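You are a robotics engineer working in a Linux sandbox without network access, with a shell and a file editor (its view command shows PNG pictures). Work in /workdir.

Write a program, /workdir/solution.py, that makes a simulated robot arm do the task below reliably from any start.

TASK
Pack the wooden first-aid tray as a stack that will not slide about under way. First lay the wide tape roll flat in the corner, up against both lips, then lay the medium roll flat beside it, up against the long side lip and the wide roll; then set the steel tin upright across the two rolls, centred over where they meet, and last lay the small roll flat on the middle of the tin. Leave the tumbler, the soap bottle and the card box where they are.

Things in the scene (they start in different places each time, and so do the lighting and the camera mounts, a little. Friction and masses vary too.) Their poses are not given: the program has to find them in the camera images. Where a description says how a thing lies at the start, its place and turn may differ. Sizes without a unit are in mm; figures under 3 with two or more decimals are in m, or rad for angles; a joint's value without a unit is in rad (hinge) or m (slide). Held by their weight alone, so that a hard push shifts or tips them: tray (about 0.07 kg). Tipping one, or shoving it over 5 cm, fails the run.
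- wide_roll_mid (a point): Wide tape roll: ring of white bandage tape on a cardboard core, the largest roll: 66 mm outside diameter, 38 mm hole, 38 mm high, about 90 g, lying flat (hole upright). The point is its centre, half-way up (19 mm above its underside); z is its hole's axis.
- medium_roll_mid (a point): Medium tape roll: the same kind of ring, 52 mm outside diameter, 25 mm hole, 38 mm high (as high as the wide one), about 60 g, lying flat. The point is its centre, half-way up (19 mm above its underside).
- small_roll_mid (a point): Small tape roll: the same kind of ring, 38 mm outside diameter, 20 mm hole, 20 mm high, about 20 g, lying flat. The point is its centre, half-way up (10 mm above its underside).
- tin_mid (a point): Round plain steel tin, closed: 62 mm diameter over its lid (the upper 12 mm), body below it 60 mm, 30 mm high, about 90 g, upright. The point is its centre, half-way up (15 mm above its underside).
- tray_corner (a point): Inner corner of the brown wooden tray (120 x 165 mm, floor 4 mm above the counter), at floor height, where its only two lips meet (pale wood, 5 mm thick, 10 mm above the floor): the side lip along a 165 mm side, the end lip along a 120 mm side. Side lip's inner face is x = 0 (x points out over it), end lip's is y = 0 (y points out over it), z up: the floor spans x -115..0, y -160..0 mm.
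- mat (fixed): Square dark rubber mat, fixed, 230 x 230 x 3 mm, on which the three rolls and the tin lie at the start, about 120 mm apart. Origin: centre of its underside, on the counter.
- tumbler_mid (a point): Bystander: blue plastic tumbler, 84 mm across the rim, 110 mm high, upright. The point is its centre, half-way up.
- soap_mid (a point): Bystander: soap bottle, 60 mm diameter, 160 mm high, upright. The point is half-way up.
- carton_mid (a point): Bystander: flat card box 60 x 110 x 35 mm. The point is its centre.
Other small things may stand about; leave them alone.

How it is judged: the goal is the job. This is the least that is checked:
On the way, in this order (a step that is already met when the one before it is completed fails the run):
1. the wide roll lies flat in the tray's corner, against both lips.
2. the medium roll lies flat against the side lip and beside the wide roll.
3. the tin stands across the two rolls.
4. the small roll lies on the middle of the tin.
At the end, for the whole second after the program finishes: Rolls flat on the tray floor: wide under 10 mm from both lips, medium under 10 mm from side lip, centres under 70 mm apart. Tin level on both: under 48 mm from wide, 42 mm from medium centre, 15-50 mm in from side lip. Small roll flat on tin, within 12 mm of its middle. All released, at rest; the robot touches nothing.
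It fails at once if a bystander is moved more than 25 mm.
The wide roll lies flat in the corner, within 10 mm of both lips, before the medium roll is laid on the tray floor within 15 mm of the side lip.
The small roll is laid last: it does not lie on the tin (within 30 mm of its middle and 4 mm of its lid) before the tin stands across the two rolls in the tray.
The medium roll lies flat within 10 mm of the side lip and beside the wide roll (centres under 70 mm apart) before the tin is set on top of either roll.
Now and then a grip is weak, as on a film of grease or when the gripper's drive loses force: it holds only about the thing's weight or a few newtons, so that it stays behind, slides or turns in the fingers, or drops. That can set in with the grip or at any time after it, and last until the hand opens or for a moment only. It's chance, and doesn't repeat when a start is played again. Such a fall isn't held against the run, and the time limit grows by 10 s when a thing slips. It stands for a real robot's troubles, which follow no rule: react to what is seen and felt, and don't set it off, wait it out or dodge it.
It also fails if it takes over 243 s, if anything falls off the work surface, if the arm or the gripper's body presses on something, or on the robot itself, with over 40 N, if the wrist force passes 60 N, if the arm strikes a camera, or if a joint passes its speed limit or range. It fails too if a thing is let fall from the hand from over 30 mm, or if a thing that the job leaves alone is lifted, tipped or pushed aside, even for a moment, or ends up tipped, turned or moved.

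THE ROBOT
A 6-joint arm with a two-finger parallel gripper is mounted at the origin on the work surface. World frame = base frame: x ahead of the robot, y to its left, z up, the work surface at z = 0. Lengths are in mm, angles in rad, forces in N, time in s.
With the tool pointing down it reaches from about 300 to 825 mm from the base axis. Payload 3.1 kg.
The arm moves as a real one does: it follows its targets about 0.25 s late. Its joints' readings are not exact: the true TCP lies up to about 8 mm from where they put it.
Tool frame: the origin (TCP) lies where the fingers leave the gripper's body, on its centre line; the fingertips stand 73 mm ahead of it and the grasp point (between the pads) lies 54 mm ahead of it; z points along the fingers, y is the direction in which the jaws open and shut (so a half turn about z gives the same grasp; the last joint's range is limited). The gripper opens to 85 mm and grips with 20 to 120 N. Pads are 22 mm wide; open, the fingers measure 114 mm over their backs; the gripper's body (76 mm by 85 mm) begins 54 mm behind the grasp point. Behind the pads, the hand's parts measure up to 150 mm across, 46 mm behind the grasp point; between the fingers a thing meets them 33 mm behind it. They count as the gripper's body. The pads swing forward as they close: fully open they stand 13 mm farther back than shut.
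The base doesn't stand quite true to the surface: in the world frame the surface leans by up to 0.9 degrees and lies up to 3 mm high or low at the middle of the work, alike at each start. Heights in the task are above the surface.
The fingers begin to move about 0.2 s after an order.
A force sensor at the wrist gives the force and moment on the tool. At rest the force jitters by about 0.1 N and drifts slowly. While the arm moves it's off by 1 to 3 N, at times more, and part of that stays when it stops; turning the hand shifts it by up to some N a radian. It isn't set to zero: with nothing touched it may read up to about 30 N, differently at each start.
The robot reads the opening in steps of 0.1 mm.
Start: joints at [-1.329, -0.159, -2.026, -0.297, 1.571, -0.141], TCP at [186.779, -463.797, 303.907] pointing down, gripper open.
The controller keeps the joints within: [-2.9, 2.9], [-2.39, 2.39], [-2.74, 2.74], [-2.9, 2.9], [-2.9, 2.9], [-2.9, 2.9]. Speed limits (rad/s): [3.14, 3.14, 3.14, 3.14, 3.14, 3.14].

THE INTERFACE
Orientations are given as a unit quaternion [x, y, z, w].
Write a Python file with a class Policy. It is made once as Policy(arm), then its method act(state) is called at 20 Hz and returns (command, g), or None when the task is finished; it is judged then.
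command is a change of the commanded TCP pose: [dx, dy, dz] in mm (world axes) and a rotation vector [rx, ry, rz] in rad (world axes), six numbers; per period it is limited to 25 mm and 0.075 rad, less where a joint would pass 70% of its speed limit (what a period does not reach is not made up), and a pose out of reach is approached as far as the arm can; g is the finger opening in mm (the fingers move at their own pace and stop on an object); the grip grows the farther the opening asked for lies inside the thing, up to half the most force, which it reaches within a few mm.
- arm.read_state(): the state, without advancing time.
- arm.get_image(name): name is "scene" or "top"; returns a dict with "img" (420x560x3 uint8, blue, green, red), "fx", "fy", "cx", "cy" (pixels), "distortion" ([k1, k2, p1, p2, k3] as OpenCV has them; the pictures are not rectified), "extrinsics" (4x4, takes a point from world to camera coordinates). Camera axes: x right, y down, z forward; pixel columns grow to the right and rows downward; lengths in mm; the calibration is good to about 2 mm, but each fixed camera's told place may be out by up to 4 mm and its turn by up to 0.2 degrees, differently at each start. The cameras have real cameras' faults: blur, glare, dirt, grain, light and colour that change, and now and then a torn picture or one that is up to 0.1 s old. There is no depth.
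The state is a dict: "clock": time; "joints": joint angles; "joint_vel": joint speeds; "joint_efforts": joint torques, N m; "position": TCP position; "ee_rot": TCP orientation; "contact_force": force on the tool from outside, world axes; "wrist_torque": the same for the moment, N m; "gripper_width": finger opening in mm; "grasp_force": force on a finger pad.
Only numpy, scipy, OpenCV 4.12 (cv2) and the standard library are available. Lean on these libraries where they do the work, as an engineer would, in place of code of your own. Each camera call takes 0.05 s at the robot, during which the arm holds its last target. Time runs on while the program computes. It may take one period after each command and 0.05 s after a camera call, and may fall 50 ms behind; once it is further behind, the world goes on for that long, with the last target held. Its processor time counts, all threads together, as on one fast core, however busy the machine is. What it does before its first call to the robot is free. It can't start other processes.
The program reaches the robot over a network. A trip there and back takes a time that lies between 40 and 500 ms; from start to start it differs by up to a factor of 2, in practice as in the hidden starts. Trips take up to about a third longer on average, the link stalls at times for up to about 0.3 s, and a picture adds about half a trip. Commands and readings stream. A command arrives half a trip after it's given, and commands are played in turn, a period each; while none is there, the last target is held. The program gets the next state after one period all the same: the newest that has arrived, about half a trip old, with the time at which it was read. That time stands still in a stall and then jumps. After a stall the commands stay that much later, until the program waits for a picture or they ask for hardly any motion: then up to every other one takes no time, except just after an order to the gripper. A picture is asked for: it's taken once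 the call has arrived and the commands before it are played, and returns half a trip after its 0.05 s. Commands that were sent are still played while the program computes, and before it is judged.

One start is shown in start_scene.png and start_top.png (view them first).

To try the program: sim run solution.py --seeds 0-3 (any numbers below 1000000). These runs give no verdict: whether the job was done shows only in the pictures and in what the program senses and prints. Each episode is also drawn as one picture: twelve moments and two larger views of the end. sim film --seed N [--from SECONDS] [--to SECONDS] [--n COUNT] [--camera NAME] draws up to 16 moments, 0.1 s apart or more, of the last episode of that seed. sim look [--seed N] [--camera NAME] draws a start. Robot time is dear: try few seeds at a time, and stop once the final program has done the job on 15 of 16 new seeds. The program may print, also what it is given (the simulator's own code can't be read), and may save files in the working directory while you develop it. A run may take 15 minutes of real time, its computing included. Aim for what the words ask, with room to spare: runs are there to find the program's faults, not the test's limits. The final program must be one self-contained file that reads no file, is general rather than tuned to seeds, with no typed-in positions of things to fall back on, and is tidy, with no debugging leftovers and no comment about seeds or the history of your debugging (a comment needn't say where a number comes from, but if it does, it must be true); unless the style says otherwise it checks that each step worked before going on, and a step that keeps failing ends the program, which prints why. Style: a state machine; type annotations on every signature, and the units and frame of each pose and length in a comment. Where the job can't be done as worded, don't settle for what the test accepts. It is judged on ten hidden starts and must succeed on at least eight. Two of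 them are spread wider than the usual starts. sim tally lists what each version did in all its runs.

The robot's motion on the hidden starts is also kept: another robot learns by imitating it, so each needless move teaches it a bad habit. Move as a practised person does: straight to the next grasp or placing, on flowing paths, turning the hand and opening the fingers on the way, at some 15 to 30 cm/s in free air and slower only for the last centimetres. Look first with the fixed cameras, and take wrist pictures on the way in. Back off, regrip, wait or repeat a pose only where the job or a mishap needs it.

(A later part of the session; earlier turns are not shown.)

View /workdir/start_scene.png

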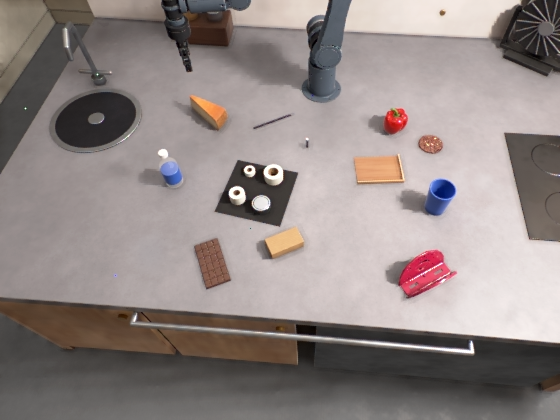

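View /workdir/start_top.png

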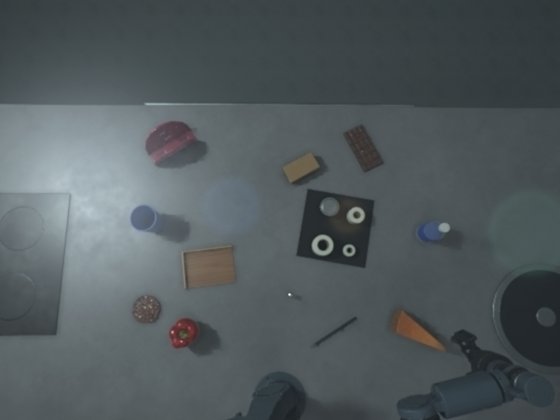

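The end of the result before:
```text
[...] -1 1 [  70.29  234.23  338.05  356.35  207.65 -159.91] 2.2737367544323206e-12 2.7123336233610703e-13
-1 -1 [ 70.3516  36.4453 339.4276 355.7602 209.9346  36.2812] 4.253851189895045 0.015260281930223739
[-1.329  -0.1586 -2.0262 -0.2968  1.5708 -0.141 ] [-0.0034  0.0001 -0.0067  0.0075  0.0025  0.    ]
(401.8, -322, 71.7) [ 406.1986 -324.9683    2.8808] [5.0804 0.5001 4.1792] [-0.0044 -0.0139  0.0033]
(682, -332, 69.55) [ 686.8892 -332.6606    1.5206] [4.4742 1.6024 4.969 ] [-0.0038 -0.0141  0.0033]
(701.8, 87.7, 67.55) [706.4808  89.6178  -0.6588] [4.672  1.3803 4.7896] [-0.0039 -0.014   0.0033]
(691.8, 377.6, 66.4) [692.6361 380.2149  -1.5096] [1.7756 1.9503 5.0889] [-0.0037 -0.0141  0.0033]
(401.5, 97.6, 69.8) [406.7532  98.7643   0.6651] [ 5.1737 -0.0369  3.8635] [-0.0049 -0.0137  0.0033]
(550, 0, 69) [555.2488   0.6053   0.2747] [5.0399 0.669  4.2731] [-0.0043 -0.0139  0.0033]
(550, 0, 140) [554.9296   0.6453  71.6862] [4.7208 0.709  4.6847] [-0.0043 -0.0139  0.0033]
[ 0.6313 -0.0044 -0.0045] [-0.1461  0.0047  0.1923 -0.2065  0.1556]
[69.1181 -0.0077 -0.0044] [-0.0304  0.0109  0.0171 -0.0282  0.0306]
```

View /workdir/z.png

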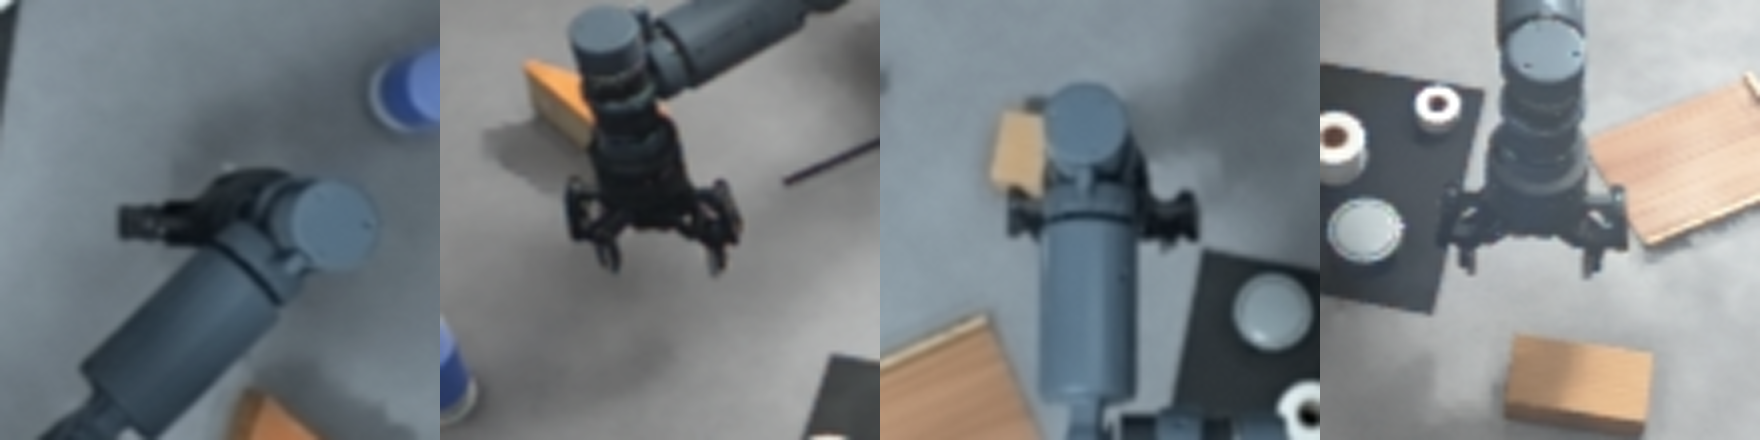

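```bash
cd /workdir; cat > part1.py <<'E'
"""Pack the first-aid tray: wide roll, medium roll, tin across both, small roll on top.

Lengths are in mm, angles in rad, forces in N and times in s. An "xy" is a place in the
world (base) frame. A "height" or "base" is measured upward from the counter. The tray
frame has its origin in the lips' inner corner, x out over the side lip and y out over
the end lip. The hand's "yaw" is the world heading of the tool's x axis; the jaws open
at right angles to it.
"""
from dataclasses import dataclass, replace
from enum import Enum, auto
from typing import Any, Callable, Generator, Optional, Sequence

import cv2
import numpy as np
from scipy.optimize import least_squares
from scipy.spatial.transform import Rotation
from scipy.special import expit

cv2.setNumThreads(1)
Array = np.ndarray


# ------------------------------------------------------------------ things and workcell

@dataclass(frozen=True)
class Thing:
    """A cylinder to be packed; sizes in mm."""
    name: str
    radius: float
    hole: float        # radius of the hole, 0 for none
    height: float
    tip_height: float  # fingertips above the underside when it is gripped
    opening: float     # finger opening for the approach


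WIDE = Thing("wide roll", 33.0, 19.0, 38.0, 14.0, 85.0)
MEDIUM = Thing("medium roll", 26.0, 12.5, 38.0, 14.0, 74.0)
TIN = Thing("tin", 31.0, 0.0, 30.0, 5.0, 84.0)
SMALL = Thing("small roll", 19.0, 10.0, 20.0, 4.0, 60.0)
ORDER = (WIDE, MEDIUM, TIN, SMALL)
CORE = 2.0                                    # mm, wall of a roll's cardboard core

TRAY_SIZE = np.array([120.0, 165.0])          # mm, along the tray's x and y
FLOOR, LIP_TOP, LIP = 4.0, 14.0, 5.0          # mm: floor height, lip height, lip thickness
MAT_SIZE, MAT_TOP = np.array([230.0, 230.0]), 3.0  # mm
FIELD_MID = np.array([560.0, 0.0])            # mm, world: middle of the searched field
FIELD_HALF = np.array([320.0, 640.0])         # mm, world: its half extent


@dataclass(frozen=True)
class Frame:
    """A pose on the counter: origin xy (mm, world) and heading of its x axis (rad)."""
    xy: Array
    yaw: float

    def to_world(self, local: Array) -> Array:
        return self.xy + np.asarray(local) @ turn(self.yaw).T

    def to_local(self, xy: Array) -> Array:
        return (xy - self.xy) @ turn(self.yaw)


@dataclass(frozen=True)
class Spot:
    """Where a thing lies: its axis xy (mm, world) and the height of its underside (mm)."""
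    xy: Array
    base: float


@dataclass(frozen=True)
class Post:
    """An obstacle as an upright cylinder: xy (mm, world), radius and top height (mm)."""
    xy: Array
    radius: float
    top: float


def turn(angle: float) -> Array:
    """The 2x2 matrix that turns by an angle (rad)."""
    return np.array([[np.cos(angle), -np.sin(angle)], [np.sin(angle), np.cos(angle)]])


def length(vectors: Array) -> Array:
    return np.linalg.norm(vectors, axis=-1)


def circle(xy: Array, radius: float, count: int = 16) -> Array:
    """Points around xy (mm, in xy's frame)."""
    angles = np.linspace(0.0, 2 * np.pi, count, endpoint=False)
    return xy + radius * np.column_stack([np.cos(angles), np.sin(angles)])


def box(low: Sequence[float], high: Sequence[float]) -> Array:
    """The four corners of a rectangle, from two opposite ones (mm, any frame)."""
    return np.array([low, (high[0], low[1]), high, (low[0], high[1])], float)


def grid(middle: Array, half: Array, step: float) -> Array:
    """Points (mm, in middle's frame) with x growing along rows and y along columns."""
    axes = [np.arange(-h, h + step / 2, step) for h in np.broadcast_to(half, 2)]
    return middle + np.stack(np.meshgrid(*axes, indexing="ij"), axis=-1)


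def counter_z(xy: Array) -> Array:
    """Workcell calibration: world z (mm) of the counter at xy (mm, world)."""
    return 3.0 - 0.0044 * xy[..., 0] - 0.0045 * xy[..., 1]


# ---------------------------------------------------------------------------- perception

class View:
    """One picture with its calibration and a mask of what the arm hides in it."""

    def __init__(self, shot: dict, shift: Array) -> None:
        """shift (mm, world xy) corrects the camera's told place."""
        self.image = shot["img"].astype(np.float32)
        self.matrix = np.array([[shot["fx"], 0, shot["cx"]], [0, shot["fy"], shot["cy"]], [0, 0, 1]])
        self.distortion = np.asarray(shot["distortion"], float)
        extrinsics = np.asarray(shot["extrinsics"], float)
        self.rotation = extrinsics[:3, :3]
        self.eye = np.append(shift, 0.0) - self.rotation.T @ extrinsics[:3, 3]  # mm, world
        self.hidden = np.zeros(self.image.shape[:2], np.uint8)
        counter = self.rectify(grid(FIELD_MID, FIELD_HALF, 20.0), 0.0)
        self.image /= np.maximum(np.median(counter, axis=(0, 1)), 1.0)  # the counter becomes 1

    def pixels(self, xy: Array, height: float) -> Array:
        """Picture coordinates of the points xy (mm, world) at a height (mm).

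        Written out because cv2.projectPoints also builds Jacobians, too slow for whole maps.
        """
        points = np.concatenate([xy, (counter_z(xy) + height)[..., None]], axis=-1)
        seen = (points - self.eye) @ self.rotation.T
        x, y = seen[..., 0] / seen[..., 2], seen[..., 1] / seen[..., 2]
        k1, k2, p1, p2, k3 = self.distortion
        r2 = x * x + y * y
        scale = 1 + r2 * (k1 + r2 * (k2 + r2 * k3)) + 2 * (p1 * y + p2 * x)
        bent = np.stack([x * scale + p2 * r2, y * scale + p1 * r2], axis=-1)
        return bent * self.matrix.diagonal()[:2] + self.matrix[:2, 2]

    def rectify(self, xy: Array, height: float) -> Array:
        """The colours seen at a grid xy (mm, world) lying at a height (mm)."""
        return cv2.remap(self.image, self.pixels(xy, height).astype(np.float32), None,
                         cv2.INTER_LINEAR, borderMode=cv2.BORDER_REPLICATE)

    def prism(self, outline: Array, low: float, high: float) -> Array:
        """Picture mask of an upright convex prism: outline (mm, world), two heights (mm)."""
        corners = np.vstack([self.pixels(outline, low), self.pixels(outline, high)])
        hull = cv2.convexHull(np.round(corners).astype(np.int32))
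        return cv2.fillConvexPoly(np.zeros_like(self.hidden), hull, 1)

    def rays(self, mask: Array, near: Array) -> tuple[Array, Array, Array]:
        """Per masked pixel: its colour, the xy (mm, world) where its ray meets the counter
        around `near`, and the ray's xy change per mm of height."""
        where = cv2.findNonZero(mask)
        flat = cv2.undistortPoints(where.astype(float), self.matrix, self.distortion)[:, 0]
        heading = np.column_stack([flat, np.ones(len(flat))]) @ self.rotation
        slope = heading[:, :2] / heading[:, 2:]
        foot = self.eye[:2] + slope * (counter_z(near) - self.eye[2])
        return self.image[where[:, 0, 1], where[:, 0, 0]].astype(float), foot, slope

    def hide_arm(self, hand: Frame, height: float, opening: float) -> None:
        """Mask out the hand and wrist, given the TCP's height and the finger opening (mm)."""
        inward = -210.0 * hand.xy / length(hand.xy)
        wrist = np.vstack([circle(hand.xy, 50.0), circle(hand.xy + inward, 50.0)])
        self.hidden |= self.prism(wrist, height + 115.0, height + 240.0)
        self.hidden |= self.prism(circle(hand.xy, 44.0), height + 25.0, height + 120.0)
        self.hidden |= self.prism(hand.to_world(box((-21, -72), (21, 72))), height - 25.0, height + 30.0)
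        for side in (-1, 1):
            finger = box((-14, side * (opening / 2 - 2)), (14, side * (opening / 2 + 22)))
            self.hidden |= self.prism(hand.to_world(finger), height - 72.0, height)

    def covered(self, spots: dict[Thing, Spot]) -> Array:
        """Picture mask of what the arm and the given things hide."""
        mask = self.hidden.copy()
        for thing, spot in spots.items():
            mask |= self.prism(circle(spot.xy, thing.radius + 3), spot.base, spot.base + thing.height)
        return mask


def unexplained(regions: list[Array], colours: Array) -> Array:
    """What is left of the pixels' colours when each soft region is given its best colour."""
    basis = np.column_stack(regions)
    paint = np.linalg.solve(basis.T @ basis + 0.02 * np.eye(basis.shape[1]), basis.T @ colours)
    return (colours - basis @ paint).ravel()


def find_rectangle(views: list[View], feature: Callable[[Array], Array], size: Array) -> tuple[Frame, float]:
    """The centre pose of the rectangle (size in mm) on whose weakest side the feature rises
    most from outside to inside, and that rise."""
    step = 4.0
    points = grid(FIELD_MID, FIELD_HALF, step)
    chart = np.mean([feature(view.rectify(points, FLOOR)) for view in views], axis=0)
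    span = max(chart.shape)
    rows, columns = np.round(size / 2 / step).astype(int)
    best = (Frame(FIELD_MID, 0.0), -np.inf)
    for yaw in np.radians(np.arange(-90, 90 if rows != columns else 0, 4)):
        corner = FIELD_HALF / step - turn(yaw) @ np.full(2, span / 2)
        warp = np.column_stack([turn(-yaw), corner[::-1]])
        turned = cv2.warpAffine(chart, warp, (span, span), flags=cv2.INTER_LINEAR | cv2.WARP_INVERSE_MAP)
        sides = []
        for axis, reach, window in ((0, rows, (2 * columns - 1, 1)), (1, columns, (1, 2 * rows - 1))):
            strip = cv2.blur(turned, window)
            sides += [np.roll(strip, sign * (reach - 2), axis) - np.roll(strip, sign * (reach + 2), axis)
                      for sign in (-1, 1)]
        _, rise, _, peak = cv2.minMaxLoc(cv2.blur(np.min(sides, axis=0), (3, 3)))
        if rise > best[1]:
            best = (Frame(FIELD_MID + turn(yaw) @ (np.array(peak[::-1]) - span / 2) * step, yaw), rise)
    return best


def brownness(colours: Array) -> Array:
    return np.clip(np.log((colours[..., 2] + 0.1) / (colours[..., 0] + 0.1)), -0.1, 0.3)


def darkness(colours: Array) -> Array:
    return -np.log(np.clip(colours[..., 1], 0.4, 1.5))


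def fit_tray(view: View, tray: Frame, spots: dict[Thing, Spot]) -> Optional[Array]:
    """Fit the tray's outline in one view: [x, y, yaw] (mm, rad, world), or None if hidden."""
    low, high = LIP - TRAY_SIZE, np.full(2, LIP)
    band = view.prism(tray.to_world(box(low - 13, high + 13)), 0.0, LIP_TOP)
    band &= 1 - view.prism(tray.to_world(box(low + 16, high - 24)), FLOOR, FLOOR)
    mask = band & (1 - view.covered(spots))
    if cv2.countNonZero(mask) <= 0.5 * cv2.countNonZero(band):
        return None
    colours, foot, slope = view.rays(mask, tray.xy)
    local = tray.to_local(foot)
    outside = colours[np.any((local < low - 4) | (local > high + 4), axis=1)]
    tint = np.median(outside[:, 2] / (outside[:, 0] + 0.01))
    wood = colours[:, 2] - tint * colours[:, 0]  # zero on the counter, in shadow or not

    def misfit(pose: Array) -> Array:
        frame, blur = Frame(pose[:2], pose[2]), pose[3]

        def within(height: float, top: Array) -> Array:
            at = frame.to_local(foot + height * slope)
            return np.prod(expit((at - low) / blur) * expit((top - at) / blur), axis=1)

        lips = within(LIP_TOP, high) - within(LIP_TOP, high - LIP)
        whole = np.max([within(0.0, high), within(FLOOR, high), lips], axis=0)
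        floor = np.minimum(within(FLOOR, high - LIP), whole - lips)
        x, y = (frame.to_local(foot) / TRAY_SIZE + 0.5).T
        walls, by_side, by_lips = whole - floor - lips, x > y, x + y > 0
        return unexplained([1 - whole, floor, floor * x, floor * y, lips, lips * by_side,
                            walls, walls * by_side, walls * by_lips, walls * by_side * by_lips], wood)

    free = np.full(3, np.inf)
    return least_squares(misfit, [*tray.xy, tray.yaw, 1.8], bounds=([*-free, 0.8], [*free, 4.0]),
                         x_scale=[1, 1, 0.01, 1], ftol=1e-3, max_nfev=12).x[:3]


def refine_tray(views: list[View], tray: Frame, spots: dict[Thing, Spot]) -> Frame:
    """The tray frame, measured anew near a guess; the guess stands where no view shows it."""
    fits = [fit for fit in (fit_tray(view, tray, spots) for view in views) if fit is not None]
    if not fits:
        return tray
    pose = np.mean(fits, axis=0)
    return Frame(pose[:2], pose[2])


def find_tray(views: list[View]) -> Optional[Frame]:
    """A rough tray frame from a search of the whole field."""
    middle, rise = find_rectangle(views, brownness, TRAY_SIZE)
    if rise < 0.05:
        return None

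    def lip_contrast(tray: Frame) -> float:
        across, total = np.arange(-16.0, 13.0, 2.0), 0.0
        for axis in (0, 1):
            along = np.linspace(20 - TRAY_SIZE[1 - axis], -15, 30)
            local = np.stack(np.meshgrid(across, along), axis=-1)[..., ::1 - 2 * axis]
            for view in views:
                colours = view.rectify(tray.to_world(local), LIP_TOP).mean(axis=0)
                pale = colours @ (-1.0, 1.0, 0.5)
                total += np.max(pale[3:-3] - np.maximum(pale[:-6], pale[6:]))
        return total

    ways = [Frame(middle.to_world(sign * (TRAY_SIZE / 2 - LIP)), middle.yaw + half_turn)
            for sign, half_turn in ((1, 0.0), (-1, np.pi))]
    return max(ways, key=lip_contrast)


def rim_score(view: View, thing: Thing, points: Array, base: float) -> Array:
    """How well (up to 1) the picture's edges match the thing's top rims, were its axis at
    each point of a grid (mm, world) and its underside at `base` (mm)."""
    step = points[1, 0, 0] - points[0, 0, 0]
    blue = np.sqrt(view.rectify(points, base + thing.height)[..., 0])
    blue = cv2.GaussianBlur(blue, (0, 0), 0.7)
    gx, gy = (cv2.Sobel(blue, cv2.CV_32F, *order, scale=1 / (8 * step)) for order in ((0, 1), (1, 0)))
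    size = np.sqrt(gx * gx + gy * gy + np.float32(0.012 ** 2))
    gx, gy = gx / size, gy / size
    offsets = grid(np.zeros(2), step * np.ceil(thing.radius / step + 2), step)
    bearing = np.arctan2(offsets[..., 1], offsets[..., 0])

    def around(radius: float, u: Array, v: Array, order: int) -> Array:
        ring = np.exp(-0.5 * ((length(offsets) - radius) / 1.5) ** 2)
        ring /= ring.sum()
        return (cv2.filter2D(u, -1, ring * np.cos(order * bearing), borderType=cv2.BORDER_CONSTANT)
                + cv2.filter2D(v, -1, ring * np.sin(order * bearing), borderType=cv2.BORDER_CONSTANT))

    if not thing.hole:  # steel may be lighter or darker than what is behind it
        return around(thing.radius, gx * gx - gy * gy, 2 * gx * gy, 2)
    return (around(thing.hole + CORE / 2, gx, gy, 1) - around(thing.radius, gx, gy, 1)) / 2


def search(views: list[View], thing: Thing, near: Spot, half: Array,
           others: dict[Thing, Spot]) -> tuple[Spot, float]:
    """The best match for the thing within `half` (mm, world x and y) of a spot, and its score."""
    points = grid(near.xy, half + thing.radius + 5, 2.5)
    slack = np.ones((3, 3), np.uint8)
    score = np.mean([cv2.dilate(rim_score(view, thing, points, near.base), slack) for view in views], axis=0)
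    score = cv2.GaussianBlur(score, (0, 0), 0.7)
    score[np.any(np.abs(points - near.xy) > half, axis=-1)] = -1.0
    for other, spot in others.items():
        if spot.base - thing.height + 6 < near.base < spot.base + other.height - 6:
            score[length(points - spot.xy) < thing.radius + other.radius - 12] = -1.0
    _, best, _, (column, row) = cv2.minMaxLoc(score)
    return Spot(points[row, column], near.base), best


def fit_thing(view: View, thing: Thing, spot: Spot, others: dict[Thing, Spot]) -> Optional[Array]:
    """Fit the thing's top, wall and hole in one view: its xy (mm, world), or None if hidden."""
    area = view.prism(circle(spot.xy, thing.radius + 9), spot.base, spot.base + thing.height)
    above = {other: at for other, at in others.items() if at.base > spot.base + thing.height / 2}
    mask = area & (1 - view.covered(above))
    if cv2.countNonZero(mask) <= 0.35 * cv2.countNonZero(area):
        return None
    colours, foot, slope = view.rays(mask, spot.xy)
    bottom, rise = foot + spot.base * slope - spot.xy, thing.height * slope
    bearing = np.arctan2(*(bottom + rise / 2).T)
    waves = np.column_stack([np.ones_like(bearing)] + [
        wave(order * bearing) for order in (1, 2, 3) for wave in (np.cos, np.sin)])

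    def misfit(guess: Array) -> Array:
        low, blur, bloom = bottom - guess[:2], guess[2], guess[3]
        nearest = np.clip(-np.sum(low * rise, axis=1) / (np.sum(rise * rise, axis=1) + 1e-9), 0, 1)
        whole = expit((thing.radius + bloom - length(low + nearest[:, None] * rise)) / blur)
        from_axis = length(low + rise)
        top = expit((thing.radius + bloom - from_axis) / blur)
        regions = [(1 - whole)[:, None] * waves, (whole - top)[:, None] * waves[:, :3], top]
        if thing.hole:
            hole = expit((thing.hole - from_axis) / blur)
            regions += [expit((thing.hole + CORE - from_axis) / blur), hole,
                        np.minimum(hole, expit((thing.hole - length(low)) / blur))]
        else:
            regions.append(expit((thing.radius - 6 - from_axis) / blur))
        return unexplained(regions, colours)

    fit = least_squares(misfit, [0.0, 0.0, 1.8, 0.0], bounds=([-12, -12, 0.8, -1.5], [12, 12, 4.0, 2.0]),
                        ftol=1e-3, max_nfev=12)
    return spot.xy + fit.x[:2]


def find_tall_things(views: list[View]) -> list[Post]:
    """The tumbler and the soap bottle: where all views show blue at half their height."""
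    points = grid(FIELD_MID, FIELD_HALF + 80, 5.0)
    blue = np.ones(points.shape[:2], bool)
    for view in views:
        colours = cv2.GaussianBlur(view.rectify(points, 65.0), (0, 0), 1.0) + 0.05
        blue &= colours[..., 0] > 1.22 * np.maximum(colours[..., 2], 0.92 * colours[..., 1])
    count, labels, stats, _ = cv2.connectedComponentsWithStats(blue.astype(np.uint8))
    return [Post(points[labels == label].mean(axis=0), 48.0, 165.0)
            for label in range(1, count) if stats[label, cv2.CC_STAT_AREA] > 40]
E
cat > tp.py <<'E'
import os;os.environ['OPENBLAS_NUM_THREADS']='1'
from part1 import *
import pickle,time
np.set_printoptions(precision=1,suppress=True,linewidth=220)
A=[];T=[];ims=[]
for k in range(12):
  d=pickle.load(open(f'data/g{k}.pkl','rb'))
  for i in range(2):
    t0=time.time()
    V=[View(d[n][i],np.zeros(2)) for n in('top','scene')]
    mat,mr=find_rectangle(V,darkness,MAT_SIZE);tr=find_tray(V);t1=time.time()
    S={};o=[];sc=[]
    for th in(WIDE,MEDIUM,SMALL,TIN):
        s,c=search(V,th,Spot(mat.xy,3),150,S);f=[fit_thing(v,th,s,S) for v in V];S[th]=Spot(np.mean(f,0),3);o.append(f[0]-f[1]);sc.append(int(c*100))
    t2=time.time()
    f=[fit_tray(v,tr,S) for v in V];t3=time.time();tall=find_tall_things(V)
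    print(k,round(mr,2),sc,*o,'tray',(f[0]-f[1])*[1,1,57],np.mean(f,0)*[1,1,57],(np.mean(f,0)-[*tr.xy,tr.yaw])*[1,1,57],len(tall),np.diff([t0,t1,t2,t3,time.time()])*1e3//1)
    A.append(o+[(f[0]-f[1])[:2]])
  for v,ff,n in zip(V,f,('top','scene')):
    F=Frame(ff[:2],ff[2]);G=grid(np.array([-55,-78]),np.array([85,105]),.75)
    im=np.clip(v.rectify(F.to_world(G),14)*130,0,255).astype('u1')
    for b in(box((-115,-160),(5,5)),box((-115,-160),(0,0))):
      for p in b: cv2.circle(im,tuple(np.round((p-G[0,0])/.75).astype(int)[::-1].tolist()),1,(255,0,0),-1)
    ims.append(im)
A=np.array(A);print(A.mean(0),(A-A[:,:4].mean(1,keepdims=True)).std(0))
cv2.imwrite('z.png',np.vstack([np.hstack(ims[i:i+6]) for i in range(0,24,6)]))
E
python3 tp.py
```

View /workdir/z.png

```text
0 0.48 [84, 84, 64, 84] [-10.5   3.2] [-10.4   3.1] [-10.8   3.2] [-12.2   3.2] tray [-10.7   4.5   0.2] [581.9 324.3  25.7] [ 1.5 -1.1 -0.2] 2 [141. 138.  75.  15.]
0 0.48 [84, 84, 64, 84] [-10.5   3.2] [-10.4   3.1] [-10.8   3.3] [-12.2   3.2] tray [-10.8   4.6   0.2] [581.9 324.4  25.7] [ 1.5 -1.  -0.2] 2 [105. 123.  71.   9.]
1 0.6 [93, 91, 86, 85] [ 0.4 -0.8] [ 0.4 -0.6] [-0.3 -1.4] [-1.  -0.1] tray [ 0.2  0.4 -0.1] [570.4 -60.5 -27.4] [ 2.  -2.5 -1.5] 2 [82. 86. 40.  6.]
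1 0.57 [94, 91, 84, 85] [ 0.5 -0.8] [ 0.5 -0.7] [-0.4 -1.4] [-0.9 -0.2] tray [0.2 0.9 0.4] [570.4 -60.8 -27.7] [ 2.  -2.8 -1.8] 2 [82. 94. 43.  5.]
2 0.7 [95, 95, 90, 92] [-0.1 -2.8] [ 0.5 -2.9] [ 0.5 -3.2] [-1.  -2.5] tray [ 0.6 -2.3  0.6] [587.  196.2 -15.6] [ 1.1 -3.  -1.7] 2 [92. 96. 46.  6.]
2 0.7 [95, 95, 90, 92] [-0.1 -2.8] [ 0.5 -2.9] [ 0.5 -3.2] [-1.  -2.5] tray [ 0.6 -2.3  0.5] [587.  196.2 -15.6] [ 1.1 -3.  -1.7] 2 [85. 98. 46.  5.]
3 0.53 [90, 91, 86, 77] [-1.9  2.8] [-1.9  2.2] [-2.   2.3] [-3.1  1.2] tray [-2.   3.6  0.3] [ 510.3 -176.4   -7.1] [ 0.  -0.1 -1.2] 2 [ 88. 107.  51.   5.]
3 0.54 [90, 91, 86, 77] [-1.9  2.7] [-2.   2.1] [-2.   2.2] [-2.9  1.2] tray [-1.5  3.   0.3] [ 510.3 -176.3   -7. ] [ 0.  -0.1 -1. ] 2 [94. 99. 48.  5.]
4 0.64 [93, 92, 84, 88] [-2.4  3.3] [-3.4  3. ] [-2.7  3.9] [-5.7  3. ] tray [ 0.5  2.8 -0.2] [468.6 339.9 -12.4] [-2.8  5.   1.6] 2 [86. 98. 49.  5.]
4 0.63 [93, 92, 85, 87] [-2.4  3.3] [-3.4  3. ] [-2.6  3.8] [-5.4  2.9] tray [ 0.4  3.  -0.2] [468.6 339.8 -12.4] [-2.7  4.9  1.5] 2 [ 82. 101.  50.   6.]
5 0.53 [79, 82, 65, 86] [-10.7   1.4] [-10.4   0.9] [-10.9   1.1] [-10.8   3.1] tray [-10.4   1.9   0.5] [566.7 -52.5  16.2] [ 2.2 -3.  -1.7] 1 [ 90. 111.  46.   7.]
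5 0.55 [80, 82, 65, 86] [-10.7   1.4] [-10.4   0.9] [-10.9   1.1] [-10.7   3. ] tray [-10.1   1.9   0.5] [566.8 -52.4  16.2] [ 2.3 -2.9 -1.7] 1 [103. 119.  53.   6.]
6 0.67 [90, 89, 87, 91] [ 3.  -0.6] [ 3.8 -0.3] [ 2.9 -0.6] [ 0.8 -0.2] tray [ 5.3  0.3 -0.1] [506.4 358.3  15.9] [ 3.3 -1.2 -2. ] 2 [ 92. 101.  56.   6.]
6 0.68 [90, 89, 87, 91] [ 3.  -0.6] [ 3.7 -0.2] [ 3.  -0.7] [ 0.7 -0.4] tray [ 5.1  0.3 -0.2] [506.4 358.3  15.8] [ 3.3 -1.2 -2.1] 2 [ 99. 109.  59.   6.]
7 0.58 [85, 84, 77, 88] [-4.2  5.6] [-4.3  5.7] [-4.6  5.6] [-5.1  5.3] tray [-0.5  3.1 -1.1] [519.6 -23.  -27.5] [-0.1 -2.1 -1.7] 2 [111. 114.  43.   6.]
7 0.6 [91, 90, 80, 88] [-4.4  5.5] [-4.5  5.5] [-4.6  5.6] [-6.1  5.2] tray [-2.5  3.2 -1.3] [518.6 -23.1 -27.7] [-1.1 -2.1 -1.8] 2 [106. 116.  43.   6.]
8 0.59 [92, 91, 80, 83] [-8.1 -2.4] [-7.6 -2.6] [-8.1 -2.8] [-9.5 -4.1] tray [-5.6 -1.8  0.2] [ 678.6 -232.8  -20. ] [-3.2  2.5  1.9] 2 [108. 123.  58.   6.]
8 0.59 [92, 92, 80, 84] [-8.1 -2.4] [-7.5 -2.6] [-8.1 -2.8] [-9.5 -4.1] tray [-5.6 -1.8  0.2] [ 678.5 -232.8  -20. ] [-3.2  2.4  1.9] 2 [104. 121.  58.   7.]
9 0.53 [85, 85, 73, 88] [-8.5  4. ] [-8.6  3.9] [-8.4  4.6] [-9.8  3.2] tray [-8.2  6.4  0.5] [626.2 320.4 -18.6] [-1.7 -1.9 -0.7] 2 [ 88. 111.  54.   6.]
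9 0.53 [85, 85, 73, 88] [-8.5  4. ] [-8.6  3.9] [-8.4  4.6] [-9.9  3.2] tray [-8.3  6.4  0.5] [626.2 320.4 -18.6] [-1.8 -1.9 -0.7] 2 [ 90. 116.  62.   5.]
10 0.65 [91, 91, 86, 85] [3.8 3.9] [3.3 4.3] [3.6 4.5] [1.  4.7] tray [2.5 6.6 0.4] [601.4 369.1 -13.6] [-1.9  1.2  0.3] 2 [90. 99. 51.  4.]
10 0.66 [91, 91, 86, 85] [3.8 3.9] [3.4 4.3] [3.6 4.6] [0.9 4.7] tray [ 3.2  5.3 -0.1] [601.8 368.4 -13.9] [-1.5  0.5  0. ] 2 [89. 99. 54.  5.]
11 0.59 [89, 91, 86, 92] [-1.1 -1.7] [-1.1 -1.5] [-1.2 -1.7] [-1.4 -3. ] tray [ 0.2 -0.9 -0. ] [463.7 214.1  21. ] [ 2.2 -0.2 -0.9] 2 [ 90. 102.  52.   6.]
11 0.63 [94, 93, 88, 90] [-1.9 -1.9] [-1.6 -1.6] [-1.6 -1.8] [-2.  -2.4] tray [-0.6 -1.8  0. ] [465.  214.3  20.6] [-5.4 -0.   2.7] 2 [ 93. 100.  49.   5.]
[[-3.4  1.3]
 [-3.3  1.3]
 [-3.5  1.3]
 [-4.9  1.1]
 [-2.4  2. ]] [[0.3 0.3]
 [0.3 0.3]
 [0.3 0.4]
 [0.6 0.7]
 [1.3 1.2]]
```

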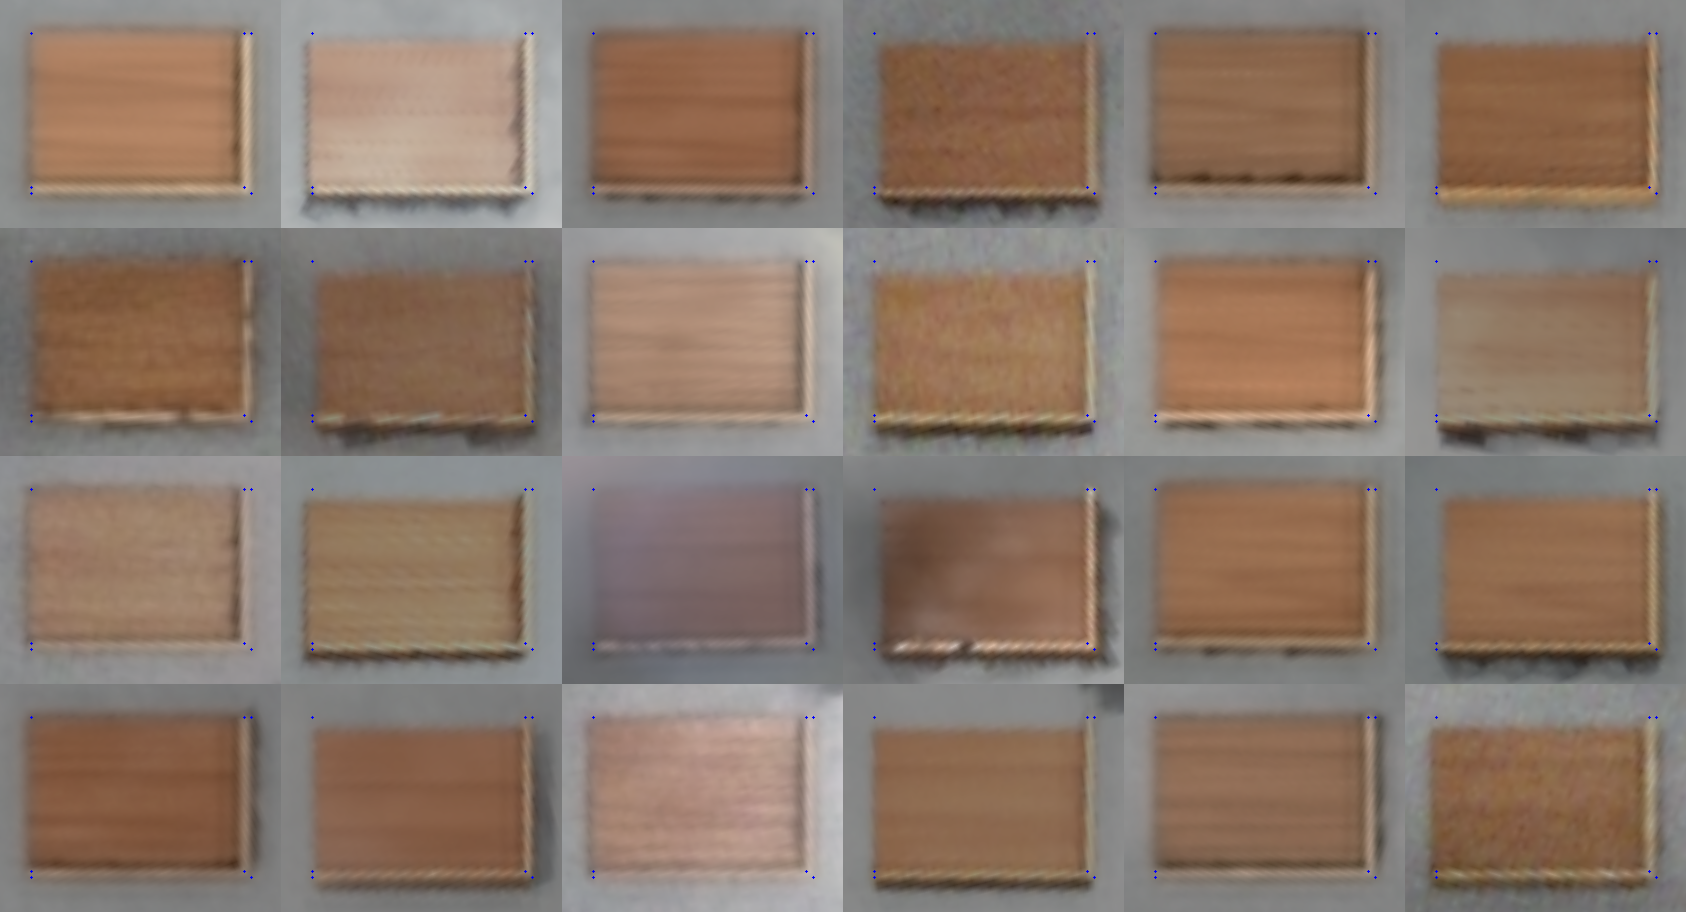

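```bash
cd /workdir; cat > part2.py <<'E'


def measure(views: list[View], thing: Thing, near: Spot, others: dict[Thing, Spot]) -> Spot:
    """The thing's exact spot; where both cameras see it, its base is triangulated."""
    fits = [(view, fit_thing(view, thing, near, others)) for view in views]
    fits = [(view, xy) for view, xy in fits if xy is not None]
    if len(fits) < 2:
        return Spot(fits[0][1], near.base) if fits else near
    first, second = [(view.eye[:2] - xy) / (view.eye[2] - near.base) for view, xy in fits]
    rise = (fits[1][1] - fits[0][1]) @ (first - second) / length(first - second) ** 2
    return Spot((fits[0][1] + fits[1][1]) / 2, near.base + rise)


# -------------------------------------------------------------------------------- motion

PERIOD = 0.05                                  # s
CRUISE, NEAR, SETTLE = 280.0, 90.0, 30.0       # mm/s: free air, last centimetres, setting down
ACCELERATION, TURN_RATE = 800.0, 1.2           # mm/s^2, rad/s
DOWN = Rotation.from_euler("x", np.pi)         # the tool's orientation at yaw 0


def reading_error(xy: Array) -> Array:
    """Workcell calibration: true minus read position (mm, world) of the hand above xy."""
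    return np.append(2.5 * xy / length(xy), 2.65 + 0.0033 * xy[0])


def finger_reach(opening: float) -> float:
    """How far (mm) the fingertips stand ahead of the TCP at an opening (mm)."""
    return 16.3 + np.sqrt(57.0 ** 2 - (opening / 2 - 5.9) ** 2)


def grip_height(thing: Thing, base: float) -> float:
    """Height (mm) of the TCP while it holds the thing with its underside at `base` (mm)."""
    return base + thing.tip_height + finger_reach(2 * thing.radius)


def clearance(hand: Frame, half_size: Array, post: Post) -> float:
    """Distance (mm) from a post to a rectangle (half size in mm, hand frame) around the hand."""
    return length(np.maximum(np.abs(hand.to_local(post.xy)) - half_size, 0.0)) - post.radius


BODY_HALF = np.array([43.0, 75.0])             # mm, hand frame: the gripper above its fingers


def crowding(xy: Array, yaws: Array, height: float, opening: float, posts: list[Post]) -> Array:
    """A cost per yaw for passing close to posts, with the TCP at xy (mm, world) and a height (mm)."""
    cost = np.zeros(len(yaws))
    for post in posts:
        if post.top > height - 72.0:
            half = BODY_HALF if post.top > height - 28.0 else np.array([14.0, opening / 2 + 22.0])
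            room = np.array([clearance(Frame(xy, yaw), half, post) for yaw in yaws])
            cost += (np.maximum(25.0 - room, 0.0) / 10.0) ** 2
    wrist = np.arctan2(xy[1], xy[0]) - yaws
    return cost + 1e3 * (np.abs(wrist) > 2.55)


def arch(start: Array, goal: Array, hang: float, half_size: Array, posts: list[Post]) -> Array:
    """Poses [x, y, height, yaw] (mm, rad, world) up from `start`, across and down to `goal`.

    The lowest part of hand and load hangs `hang` mm below the TCP and has the given half
    size (mm, hand frame). Posts in the way are passed over.
    """
    distance = length(goal[:2] - start[:2])
    share = 0.5 - 0.5 * np.cos(np.linspace(0.0, np.pi, 120))
    poses = start + np.outer(share, goal - start)
    poses[:, 3] = start[3] + (goal[3] - start[3]) * (share + share ** 2 * (3 - 2 * share)) / 2
    bend = min(80.0, distance / 2) + 1e-6
    leave, enter, travel = start[2] + 8.0, goal[2] + 8.0, hang + 60.0
    for post in posts:
        half = BODY_HALF if post.top > 100.0 else half_size
        close = share[[clearance(Frame(pose[:2], pose[3]), half, post) < 15.0 for pose in poses]] * distance
        if len(close):
            over = post.top + hang + 12.0
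            travel = max(travel, over + 8.0)
            leave = max(leave, over) if close[0] < bend else leave
            enter = max(enter, over) if close[-1] > distance - bend else enter
    travel = max(travel, leave + bend / 5, enter + bend / 5)
    poses[:, 2] = travel
    for low, covered in ((leave, share * distance), (enter, (1 - share) * distance)):
        poses[:, 2] -= (travel - low) * (1 - np.sqrt(1 - np.maximum(1 - covered / bend, 0.0) ** 2))
    return np.vstack([start, poses, goal])


def pace(poses: Array, slow_zones: Sequence[tuple[float, float]]) -> Array:
    """One pose per period along a line of poses [x, y, height, yaw] (mm, rad), from rest to
    rest. A slow zone is a distance before the end (mm) and the speed within it (mm/s)."""
    weights = np.array([1.0, 1.0, 1.0, 100.0])  # a radian counts as 100 mm of path
    knots = np.append(0.0, np.cumsum(length(np.diff(poses * weights, axis=0)) + 1e-6))
    along, step = np.linspace(0.0, knots[-1], int(knots[-1]) + 3, retstep=True)
    path = np.column_stack([np.interp(along, knots, column) for column in poses.T])
    heading = cv2.blur(np.gradient(path, step, axis=0), (1, 9))
    curvature = length(np.gradient(heading[:, :3], step, axis=0)) + 1e-6
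    speed = np.minimum(np.sqrt(1.5 * ACCELERATION / curvature), TURN_RATE / (np.abs(heading[:, 3]) + 1e-6))
    for reach, limit in [(np.inf, CRUISE), *slow_zones]:
        speed = np.where(along[-1] - along <= reach, np.minimum(speed, limit), speed)
    speed[[0, -1]] = 0.0
    gain = 2 * ACCELERATION * along
    squared = np.minimum.accumulate(speed ** 2 - gain) + gain
    speed = np.sqrt(np.abs(np.minimum.accumulate((squared + gain)[::-1])[::-1] - gain))
    times = np.append(0.0, np.cumsum(2 * step / (speed[1:] + speed[:-1])))
    ticks = np.linspace(0.0, times[-1], int(times[-1] / PERIOD) + 2)[1:]
    return np.column_stack([np.interp(ticks, times, column) for column in path.T])


# ------------------------------------------------------------------------- state machine

class State(Enum):
    SURVEY = auto()     # find everything at the start
    REACH = auto()      # go to the next thing
    GRIP = auto()       # close on it and check the thing laid before
    CARRY = auto()      # take it to its place
    RELEASE = auto()    # let go
    INSPECT = auto()    # rise and check the finished stack
    RECOVER = auto()    # after a mishap: clear the view and find everything again
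    DONE = auto()
    FAILED = auto()


Moves = Generator[Array, None, None]   # yields one pose change per period
Step = Generator[Array, None, State]   # the same, and returns the next state

MAX_TRIES = 5                # per thing, and for the survey
SEEN = 0.45                  # least rim score of a thing that is there
SQUEEZE, EASED = 6.0, 0.8    # mm inside the thing: carrying grip, and grip for setting down
SLIDE, NUDGE = 6.0, 0.7      # mm: a roll is lowered this far from the lips, then slid this far past touch


class Policy:
    """Runs the states; each is a generator that is advanced once per control period."""

    def __init__(self, arm: Any) -> None:
        self.arm = arm
        self.state: dict = {}
        self.position = np.zeros(3)              # commanded TCP as the arm reads it (mm, world)
        self.rotation = DOWN                     # commanded orientation (world)
        self.pose = np.zeros(4)                  # the same as true [x, y, height, yaw] (mm, rad, world)
        self.opening = 85.0                      # commanded finger opening (mm)
        self.parallax = np.zeros(2)              # half of top minus scene camera's xy (mm, world)
        self.bias = np.zeros(2)                  # cameras' xy minus the arm's xy (mm, world)
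        self.bias_variance = 9.0 * np.eye(2)     # mm^2
        self.tray = self.mat = Frame(np.zeros(2), 0.0)
        self.tall: list[Post] = []
        self.spots: dict[Thing, Spot] = {}       # where each thing lies now
        self.packed = 0                          # how many things of ORDER are laid
        self.tries = dict.fromkeys(ORDER, 0)
        self.thing = WIDE                        # the thing being moved
        self.place_yaw = 0.0                     # the hand's yaw for laying it (rad, world)
        self.in_hand = np.zeros(2)               # its axis (mm, hand frame)
        self.gripped_width = 0.0                 # finger opening on it (mm)
        self.machine = self.run()

    def act(self, state: dict) -> Optional[tuple[Array, float]]:
        self.state = state
        command = next(self.machine, None)
        return None if command is None else (command, self.opening)

    def run(self) -> Moves:
        steps = {State.SURVEY: self.survey, State.REACH: self.reach, State.GRIP: self.grip,
                 State.CARRY: self.carry, State.RELEASE: self.release, State.INSPECT: self.inspect,
                 State.RECOVER: self.recover}
        state = State.SURVEY
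        while state in steps:
            state = yield from steps[state]()

    def report(self, text: str, state: State) -> State:
        print(f"{self.state['clock']:.1f} s, {state.name}: {text}")
        return state

    # States

    def survey(self) -> Step:
        for _ in range(MAX_TRIES):
            yield from self.hold(1)
            if self.find_all():
                yield from self.adopt_pose()
                return State.REACH
        return self.report("cannot find the tray and the four things on the mat", State.FAILED)

    def reach(self) -> Step:
        thing = self.thing = ORDER[self.packed]
        self.tries[thing] += 1
        if self.tries[thing] > MAX_TRIES:
            return self.report(f"the {thing.name} is not in place after {MAX_TRIES} tries", State.FAILED)
        spot = self.spots[thing]
        yaw, self.place_yaw = self.choose_yaws(spot, self.target(thing))
        goal = np.array([*(spot.xy - self.bias), grip_height(thing, spot.base), yaw])
        hang = finger_reach(min(self.opening, thing.opening))
        fingers = np.array([14.0, max(self.opening, thing.opening) / 2 + 22.0])
        start = self.pose
        path = pace(arch(start, goal, hang, fingers, self.posts(None)), [(38.0, NEAR)])
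        for index, pose in enumerate(path):
            if length(pose[:2] - start[:2]) > 20.0 or index > len(path) / 2:
                self.opening = thing.opening
            yield self.command(pose)
        return State.GRIP

    def grip(self) -> Step:
        thing = self.thing
        yield from self.hold(2)
        self.opening = 2 * thing.radius - SQUEEZE
        yield from self.hold(1)
        views = [self.look("top")] if self.packed else []
        yield from self.wait_until(lambda: self.state["gripper_width"] < 2 * thing.radius + 3.0, 2.0)
        views.append(self.look("scene"))
        if self.packed and not self.confirm(views, ORDER[self.packed - 1]):
            self.tries[thing] -= 1
            return self.report(f"the {ORDER[self.packed - 1].name} is not seen in place", State.RECOVER)
        self.locate_in_hand(views[-1])
        yield from self.wait_until(self.holding, 0.5)
        if not self.holding():
            return self.report(f"no grip on the {thing.name}", State.RECOVER)
        self.gripped_width = self.state["gripper_width"]
        return State.CARRY

    def carry(self) -> Step:
        thing, target = self.thing, self.target(self.thing)
        hand = target.xy - self.bias - turn(self.place_yaw) @ self.in_hand
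        goal = np.array([*hand, grip_height(thing, target.base) + 0.3, self.place_yaw])
        if thing in (WIDE, MEDIUM):
            inward = turn(self.tray.yaw) @ np.ones(2)
            stages = [(-SLIDE, 16.0), (-SLIDE, 8.0), (-0.7 * SLIDE, 4.5), (NUDGE, 2.0), (NUDGE, 0.0)]
        else:
            inward, stages = np.zeros(2), [(10.0, 10.0), (0.0, 0.0)]
        landing = [goal + np.array([*(slide * inward), rise, 0.0]) for slide, rise in stages]
        load = np.array([thing.radius, thing.radius + 22.0])
        route = arch(self.pose, landing[0], grip_height(thing, 0.0), load, self.posts(thing))
        path = pace(np.vstack([route, *landing[1:]]), [(40.0, NEAR), (14.0, SETTLE)])
        for index, pose in enumerate(path):
            if not self.holding():
                return self.report(f"the {thing.name} slipped from the fingers", State.RECOVER)
            if len(path) - index < 14:
                self.opening = self.gripped_width - EASED
            yield self.command(pose)
        self.spots[thing] = target
        return State.RELEASE

    def release(self) -> Step:
        yield from self.hold(5)
        self.opening = 2 * self.thing.radius + 14.0
        yield from self.hold(4)
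        self.packed += 1
        return State.REACH if self.packed < len(ORDER) else State.INSPECT

    def inspect(self) -> Step:
        yield from self.move(np.array([self.pose, self.pose + (0.0, 0.0, 90.0, 0.0)]))
        if self.confirm([self.look("scene")], SMALL):
            return self.report("the tray is packed", State.DONE)
        return self.report("the finished stack is not as it should be", State.RECOVER)

    def recover(self) -> Step:
        self.opening = 85.0
        yield from self.hold(10)
        return State.FAILED

    # Planning

    def target(self, thing: Thing) -> Spot:
        """Where the thing belongs, given the tray and the things under or beside it."""
        wide, medium = self.spots[WIDE].xy, self.spots[MEDIUM].xy
        apart = WIDE.radius + MEDIUM.radius
        if thing is WIDE:
            return Spot(self.tray.to_world(np.full(2, -WIDE.radius)), FLOOR)
        if thing is MEDIUM:
            x, y = self.tray.to_local(wide)
            along = np.sqrt(max(apart ** 2 - (x + MEDIUM.radius) ** 2, 0.0))
            return Spot(self.tray.to_world(np.array([-MEDIUM.radius, y - along])), FLOOR)
        if thing is TIN:
            return Spot(wide + (medium - wide) * WIDE.radius / apart, FLOOR + WIDE.height)
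        return Spot(self.spots[TIN].xy, FLOOR + WIDE.height + TIN.height)

    def others(self, thing: Optional[Thing]) -> dict[Thing, Spot]:
        return {other: spot for other, spot in self.spots.items() if other is not thing}

    def posts(self, without: Optional[Thing]) -> list[Post]:
        return self.tall + [Post(spot.xy, thing.radius, spot.base + thing.height)
                            for thing, spot in self.others(without).items()]

    def choose_yaws(self, source: Spot, target: Spot) -> tuple[float, float]:
        """Yaws (rad, world) for gripping and laying: fingers clear, with the least turning."""
        thing, posts = self.thing, self.posts(self.thing)
        yaws = np.radians(np.arange(-180.0, 180.0, 4.0))
        pick = crowding(source.xy, yaws, grip_height(thing, source.base), thing.opening, posts)
        pick += 0.4 * np.abs(yaws - self.pose[3])
        if thing is WIDE:  # with the jaws sideways the scene camera sees the roll in the hand
            pick += np.sin(yaws) ** 2
        place = crowding(target.xy, yaws, grip_height(thing, target.base), 2 * thing.radius + 14.0, posts)
        cost = pick[:, None] + place + 0.6 * np.abs(yaws[:, None] - yaws)
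        first, second = np.unravel_index(np.argmin(cost), cost.shape)
        return yaws[first], yaws[second]

    # Seeing and feeling

    def look(self, camera: str) -> View:
        view = View(self.arm.get_image(camera), self.parallax * (-1 if camera == "top" else 1))
        self.state = self.arm.read_state()
        pose = self.read_pose()
        view.hide_arm(Frame(pose[:2] + self.bias, pose[3]), pose[2], self.state["gripper_width"])
        return view

    def find_all(self) -> bool:
        """Find mat, things, tray and tall bystanders, and bring the two cameras into line."""
        views = [self.look("top"), self.look("scene")]
        self.mat, contrast = find_rectangle(views, darkness, MAT_SIZE)
        on_mat, half = Spot(self.mat.xy, MAT_TOP), 0.65 * MAT_SIZE
        seen = [fit_thing(view, WIDE, search([view], WIDE, on_mat, half, {})[0], {}) for view in views]
        if contrast < 0.1 or any(xy is None for xy in seen) or length(seen[0] - seen[1]) > 22.0:
            return False
        parallax = (seen[0] - seen[1]) / 2
        views[0].eye[:2] -= parallax
        views[1].eye[:2] += parallax
        self.spots = {}
        for thing in (WIDE, MEDIUM, SMALL, TIN):
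            spot, score = search(views, thing, on_mat, half, self.spots)
            spot = measure(views, thing, spot, self.spots)
            if score < SEEN or abs(spot.base - MAT_TOP) > 8.0:
                return False
            self.spots[thing] = Spot(spot.xy, MAT_TOP)
        tray = find_tray(views)
        if tray is None:
            return False
        self.tray = refine_tray(views, tray, self.spots)
        self.tall, self.parallax = find_tall_things(views), parallax
        return True

    def confirm(self, views: list[View], thing: Thing) -> bool:
        """Measure a thing that was laid, and tell whether it lies where it belongs."""
        spot, score = search(views, thing, self.spots[thing], np.full(2, 15.0), {})
        spot = measure(views, thing, spot, self.others(thing))
        self.spots[thing] = replace(self.spots[thing], xy=spot.xy)
        if thing in (WIDE, MEDIUM):
            self.tray = refine_tray(views, self.tray, self.spots)
        target = self.target(thing)
        print(thing.name, round(score, 2), np.round((spot.xy - target.xy) @ turn(self.tray.yaw), 1), round(spot.base - target.base, 1), self.tray)
        return True

    def locate_in_hand(self, view: View) -> None:
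        """The jaws centre the thing along their line, which shows the cameras' bias along it;
        what is left over, across the pads, is the thing's offset in the hand."""
        hand, spot = Frame(self.pose[:2], self.pose[3]), self.spots[self.thing]
        jaws = turn(hand.yaw)[:, 1]
        xy = fit_thing(view, self.thing, spot, {}) if self.thing in (WIDE, MEDIUM) else None
        print('inhand', self.thing.name, np.round(self.pose,2), None if xy is None else np.round(hand.to_local(xy),1), np.round(hand.to_local(spot.xy),1))
        if xy is not None and length(xy - spot.xy) < 10.0:
            noise = 0.5 + 3.0 * jaws[0] ** 2  # mm^2; a finger in front hides more of the roll
            gain = self.bias_variance @ jaws / (jaws @ self.bias_variance @ jaws + noise)
            self.bias = self.bias + gain * ((xy - hand.xy - self.bias) @ jaws)
            self.bias_variance = self.bias_variance - np.outer(gain, jaws @ self.bias_variance)
        self.in_hand = hand.to_local(spot.xy - self.bias) * (1.0, 0.0)

    def holding(self) -> bool:
        return abs(self.state["gripper_width"] - 2 * self.thing.radius) < 4.0 and self.state["grasp_force"] > 0.2

    def read_pose(self) -> Array:
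        """The hand's true [x, y, height, yaw] (mm, rad, world) from the newest reading."""
        position = self.state["position"] + reading_error(self.state["position"][:2])
        heading = Rotation.from_quat(self.state["ee_rot"]).apply([1.0, 0.0, 0.0])
        return np.array([*position[:2], position[2] - counter_z(position[:2]), np.arctan2(heading[1], heading[0])])

    # Moving

    def adopt_pose(self) -> Moves:
        """Take the arm's resting pose as the commanded one."""
        yield from self.wait_until(lambda: self.state["clock"] > 1.0, 1.5)
        self.position = np.array(self.state["position"], float)
        self.rotation = Rotation.from_quat(self.state["ee_rot"])
        self.pose = self.read_pose()

    def command(self, pose: Array) -> Array:
        """The pose change that takes the hand to [x, y, height, yaw] (mm, rad, world)."""
        position = np.append(pose[:2], pose[2] + counter_z(pose[:2])) - reading_error(pose[:2])
        rotation = Rotation.from_euler("z", pose[3]) * DOWN
        change = np.append(position - self.position, (rotation * self.rotation.inv()).as_rotvec())
        self.pose, self.position, self.rotation = pose, position, rotation
        return change

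    def move(self, poses: Array) -> Moves:
        for pose in pace(poses, []):
            yield self.command(pose)

    def hold(self, periods: int) -> Moves:
        for _ in range(periods):
            yield np.zeros(6)

    def wait_until(self, condition: Callable[[], bool], timeout: float) -> Moves:
        for _ in range(round(timeout / PERIOD)):
            if condition():
                return
            yield np.zeros(6)
E
cat > devtail.py <<'E'


import pickle as _pk
_P=Policy
class _Arm:
    def __init__(s,a,o): s.a=a;s.o=o
    def read_state(s): return s.a.read_state()
    def get_image(s,n):
        im=s.a.get_image(n);s.o.pics.append((n,im,s.a.read_state(),len(s.o.log)))
        if s.o.id is None:
            s.o.id='%05d'%(abs(im['extrinsics'][2,3])*1e4%1e5);print('ID',s.o.id)
        return im
class Policy(_P):
    def __init__(s,arm):
        s.log=[];s.pics=[];s.id=None;s.n=[0,0];_P.__init__(s,_Arm(arm,s))
    def act(s,st):
        r=_P.act(s,st)
        s.log.append(dict(st=st,p=s.position.copy(),pose=s.pose.copy(),g=s.opening,thing=s.thing.name,ph=s.machine.gi_yieldfrom.__name__ if r else 'end',bias=s.bias,par=s.parallax,inh=s.in_hand,tray=(s.tray.xy,s.tray.yaw),spots={t.name:(p.xy,p.base) for t,p in s.spots.items()}))
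        if s.id and(r is None or len(s.log)%5==0):
            with open(f'data/r{s.id}.pkl','ab' if s.n[0] else 'wb') as f:_pk.dump((s.log[s.n[0]:],s.pics[s.n[1]:]),f)
            s.n=[len(s.log),len(s.pics)]
        return r
E
cat > mk.sh <<'E'
cat part1.py part2.py > solution.py; cat solution.py devtail.py > dev.py
E
cat >> util.py <<'E'
def load(i):
    L=[];P=[];f=open(f'/workdir/data/r{i}.pkl','rb')
    while 1:
        try:a,b=pickle.load(f)
        except EOFError:return L,P
        L+=a;P+=b
E
sh mk.sh; sim run dev.py --seeds 0-1
```

```text
seed 0: ran (26.88 s, 0.44 s of it while the program computed)
  peaks (forces smoothed over 0.04 s; joint_speed as a share of its limit): {'wrist_N': 21.63, 'joint_speed': 0.3}
  printed:
    ID 92383
    inhand wide roll [ 4.5204e+02  2.1401e+02  8.3450e+01 -2.1000e-01] [ 0.8 -2.2] [0. 0.]
    wide roll 0.92 [ -3.7 -10.3] -1.5 Frame(xy=array([573.64915781, -56.86861663]), yaw=np.float64(-0.46967896100138))
    inhand medium roll [477.54 370.84  86.64   1.19] None [-2.  -0.4]
    medium roll 0.92 [-0.2 -2.2] -2.5 Frame(xy=array([576.92924967, -56.01202945]), yaw=np.float64(-0.45380664793007386))
    inhand tin [382.15 280.64  75.48   1.19] None [-2.  -0.4]
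    24.4 s, RECOVER: the tin slipped from the fingers
seed 1: ran (28.75 s, 0.47 s of it while the program computed)
  peaks (forces smoothed over 0.04 s; joint_speed as a share of its limit): {'wrist_N': 15.86, 'joint_speed': 0.35}
  printed:
    ID 94371
    inhand wide roll [ 6.0279e+02 -1.6421e+02  8.3450e+01 -4.9000e-01] [-0.1 -1.7] [0. 0.]
    wide roll 0.9 [-0.1 -6.3] -0.4 Frame(xy=array([583.58813524, 326.22102509]), yaw=np.float64(0.4594131628081056))
    inhand medium roll [ 5.7522e+02 -7.9940e+01  8.6640e+01 -3.5000e-01] [ 0.9 -2. ] [-0.2 -1.5]
    medium roll 0.91 [-0.1 -3.5] -0.2 Frame(xy=array([586.35214285, 327.08627139]), yaw=np.float64(0.4735875733801942))
    inhand tin [659.26 -48.66  75.48  -0.98] None [ 1.1 -1.4]
    tin 0.49 [-0.3 -1. ] -12.5 Frame(xy=array([586.35214285, 327.08627139]), yaw=np.float64(0.4735875733801942))
    inhand small roll [525.99   6.31  78.77  -0.98] None [ 1.1 -1.4]
    26.5 s, RECOVER: no grip on the small roll
seed 0 drawn, picture: /workdir/pics/film_16_0.png
seed 1 drawn, picture: /workdir/pics/film_16_1.png
2 run
```

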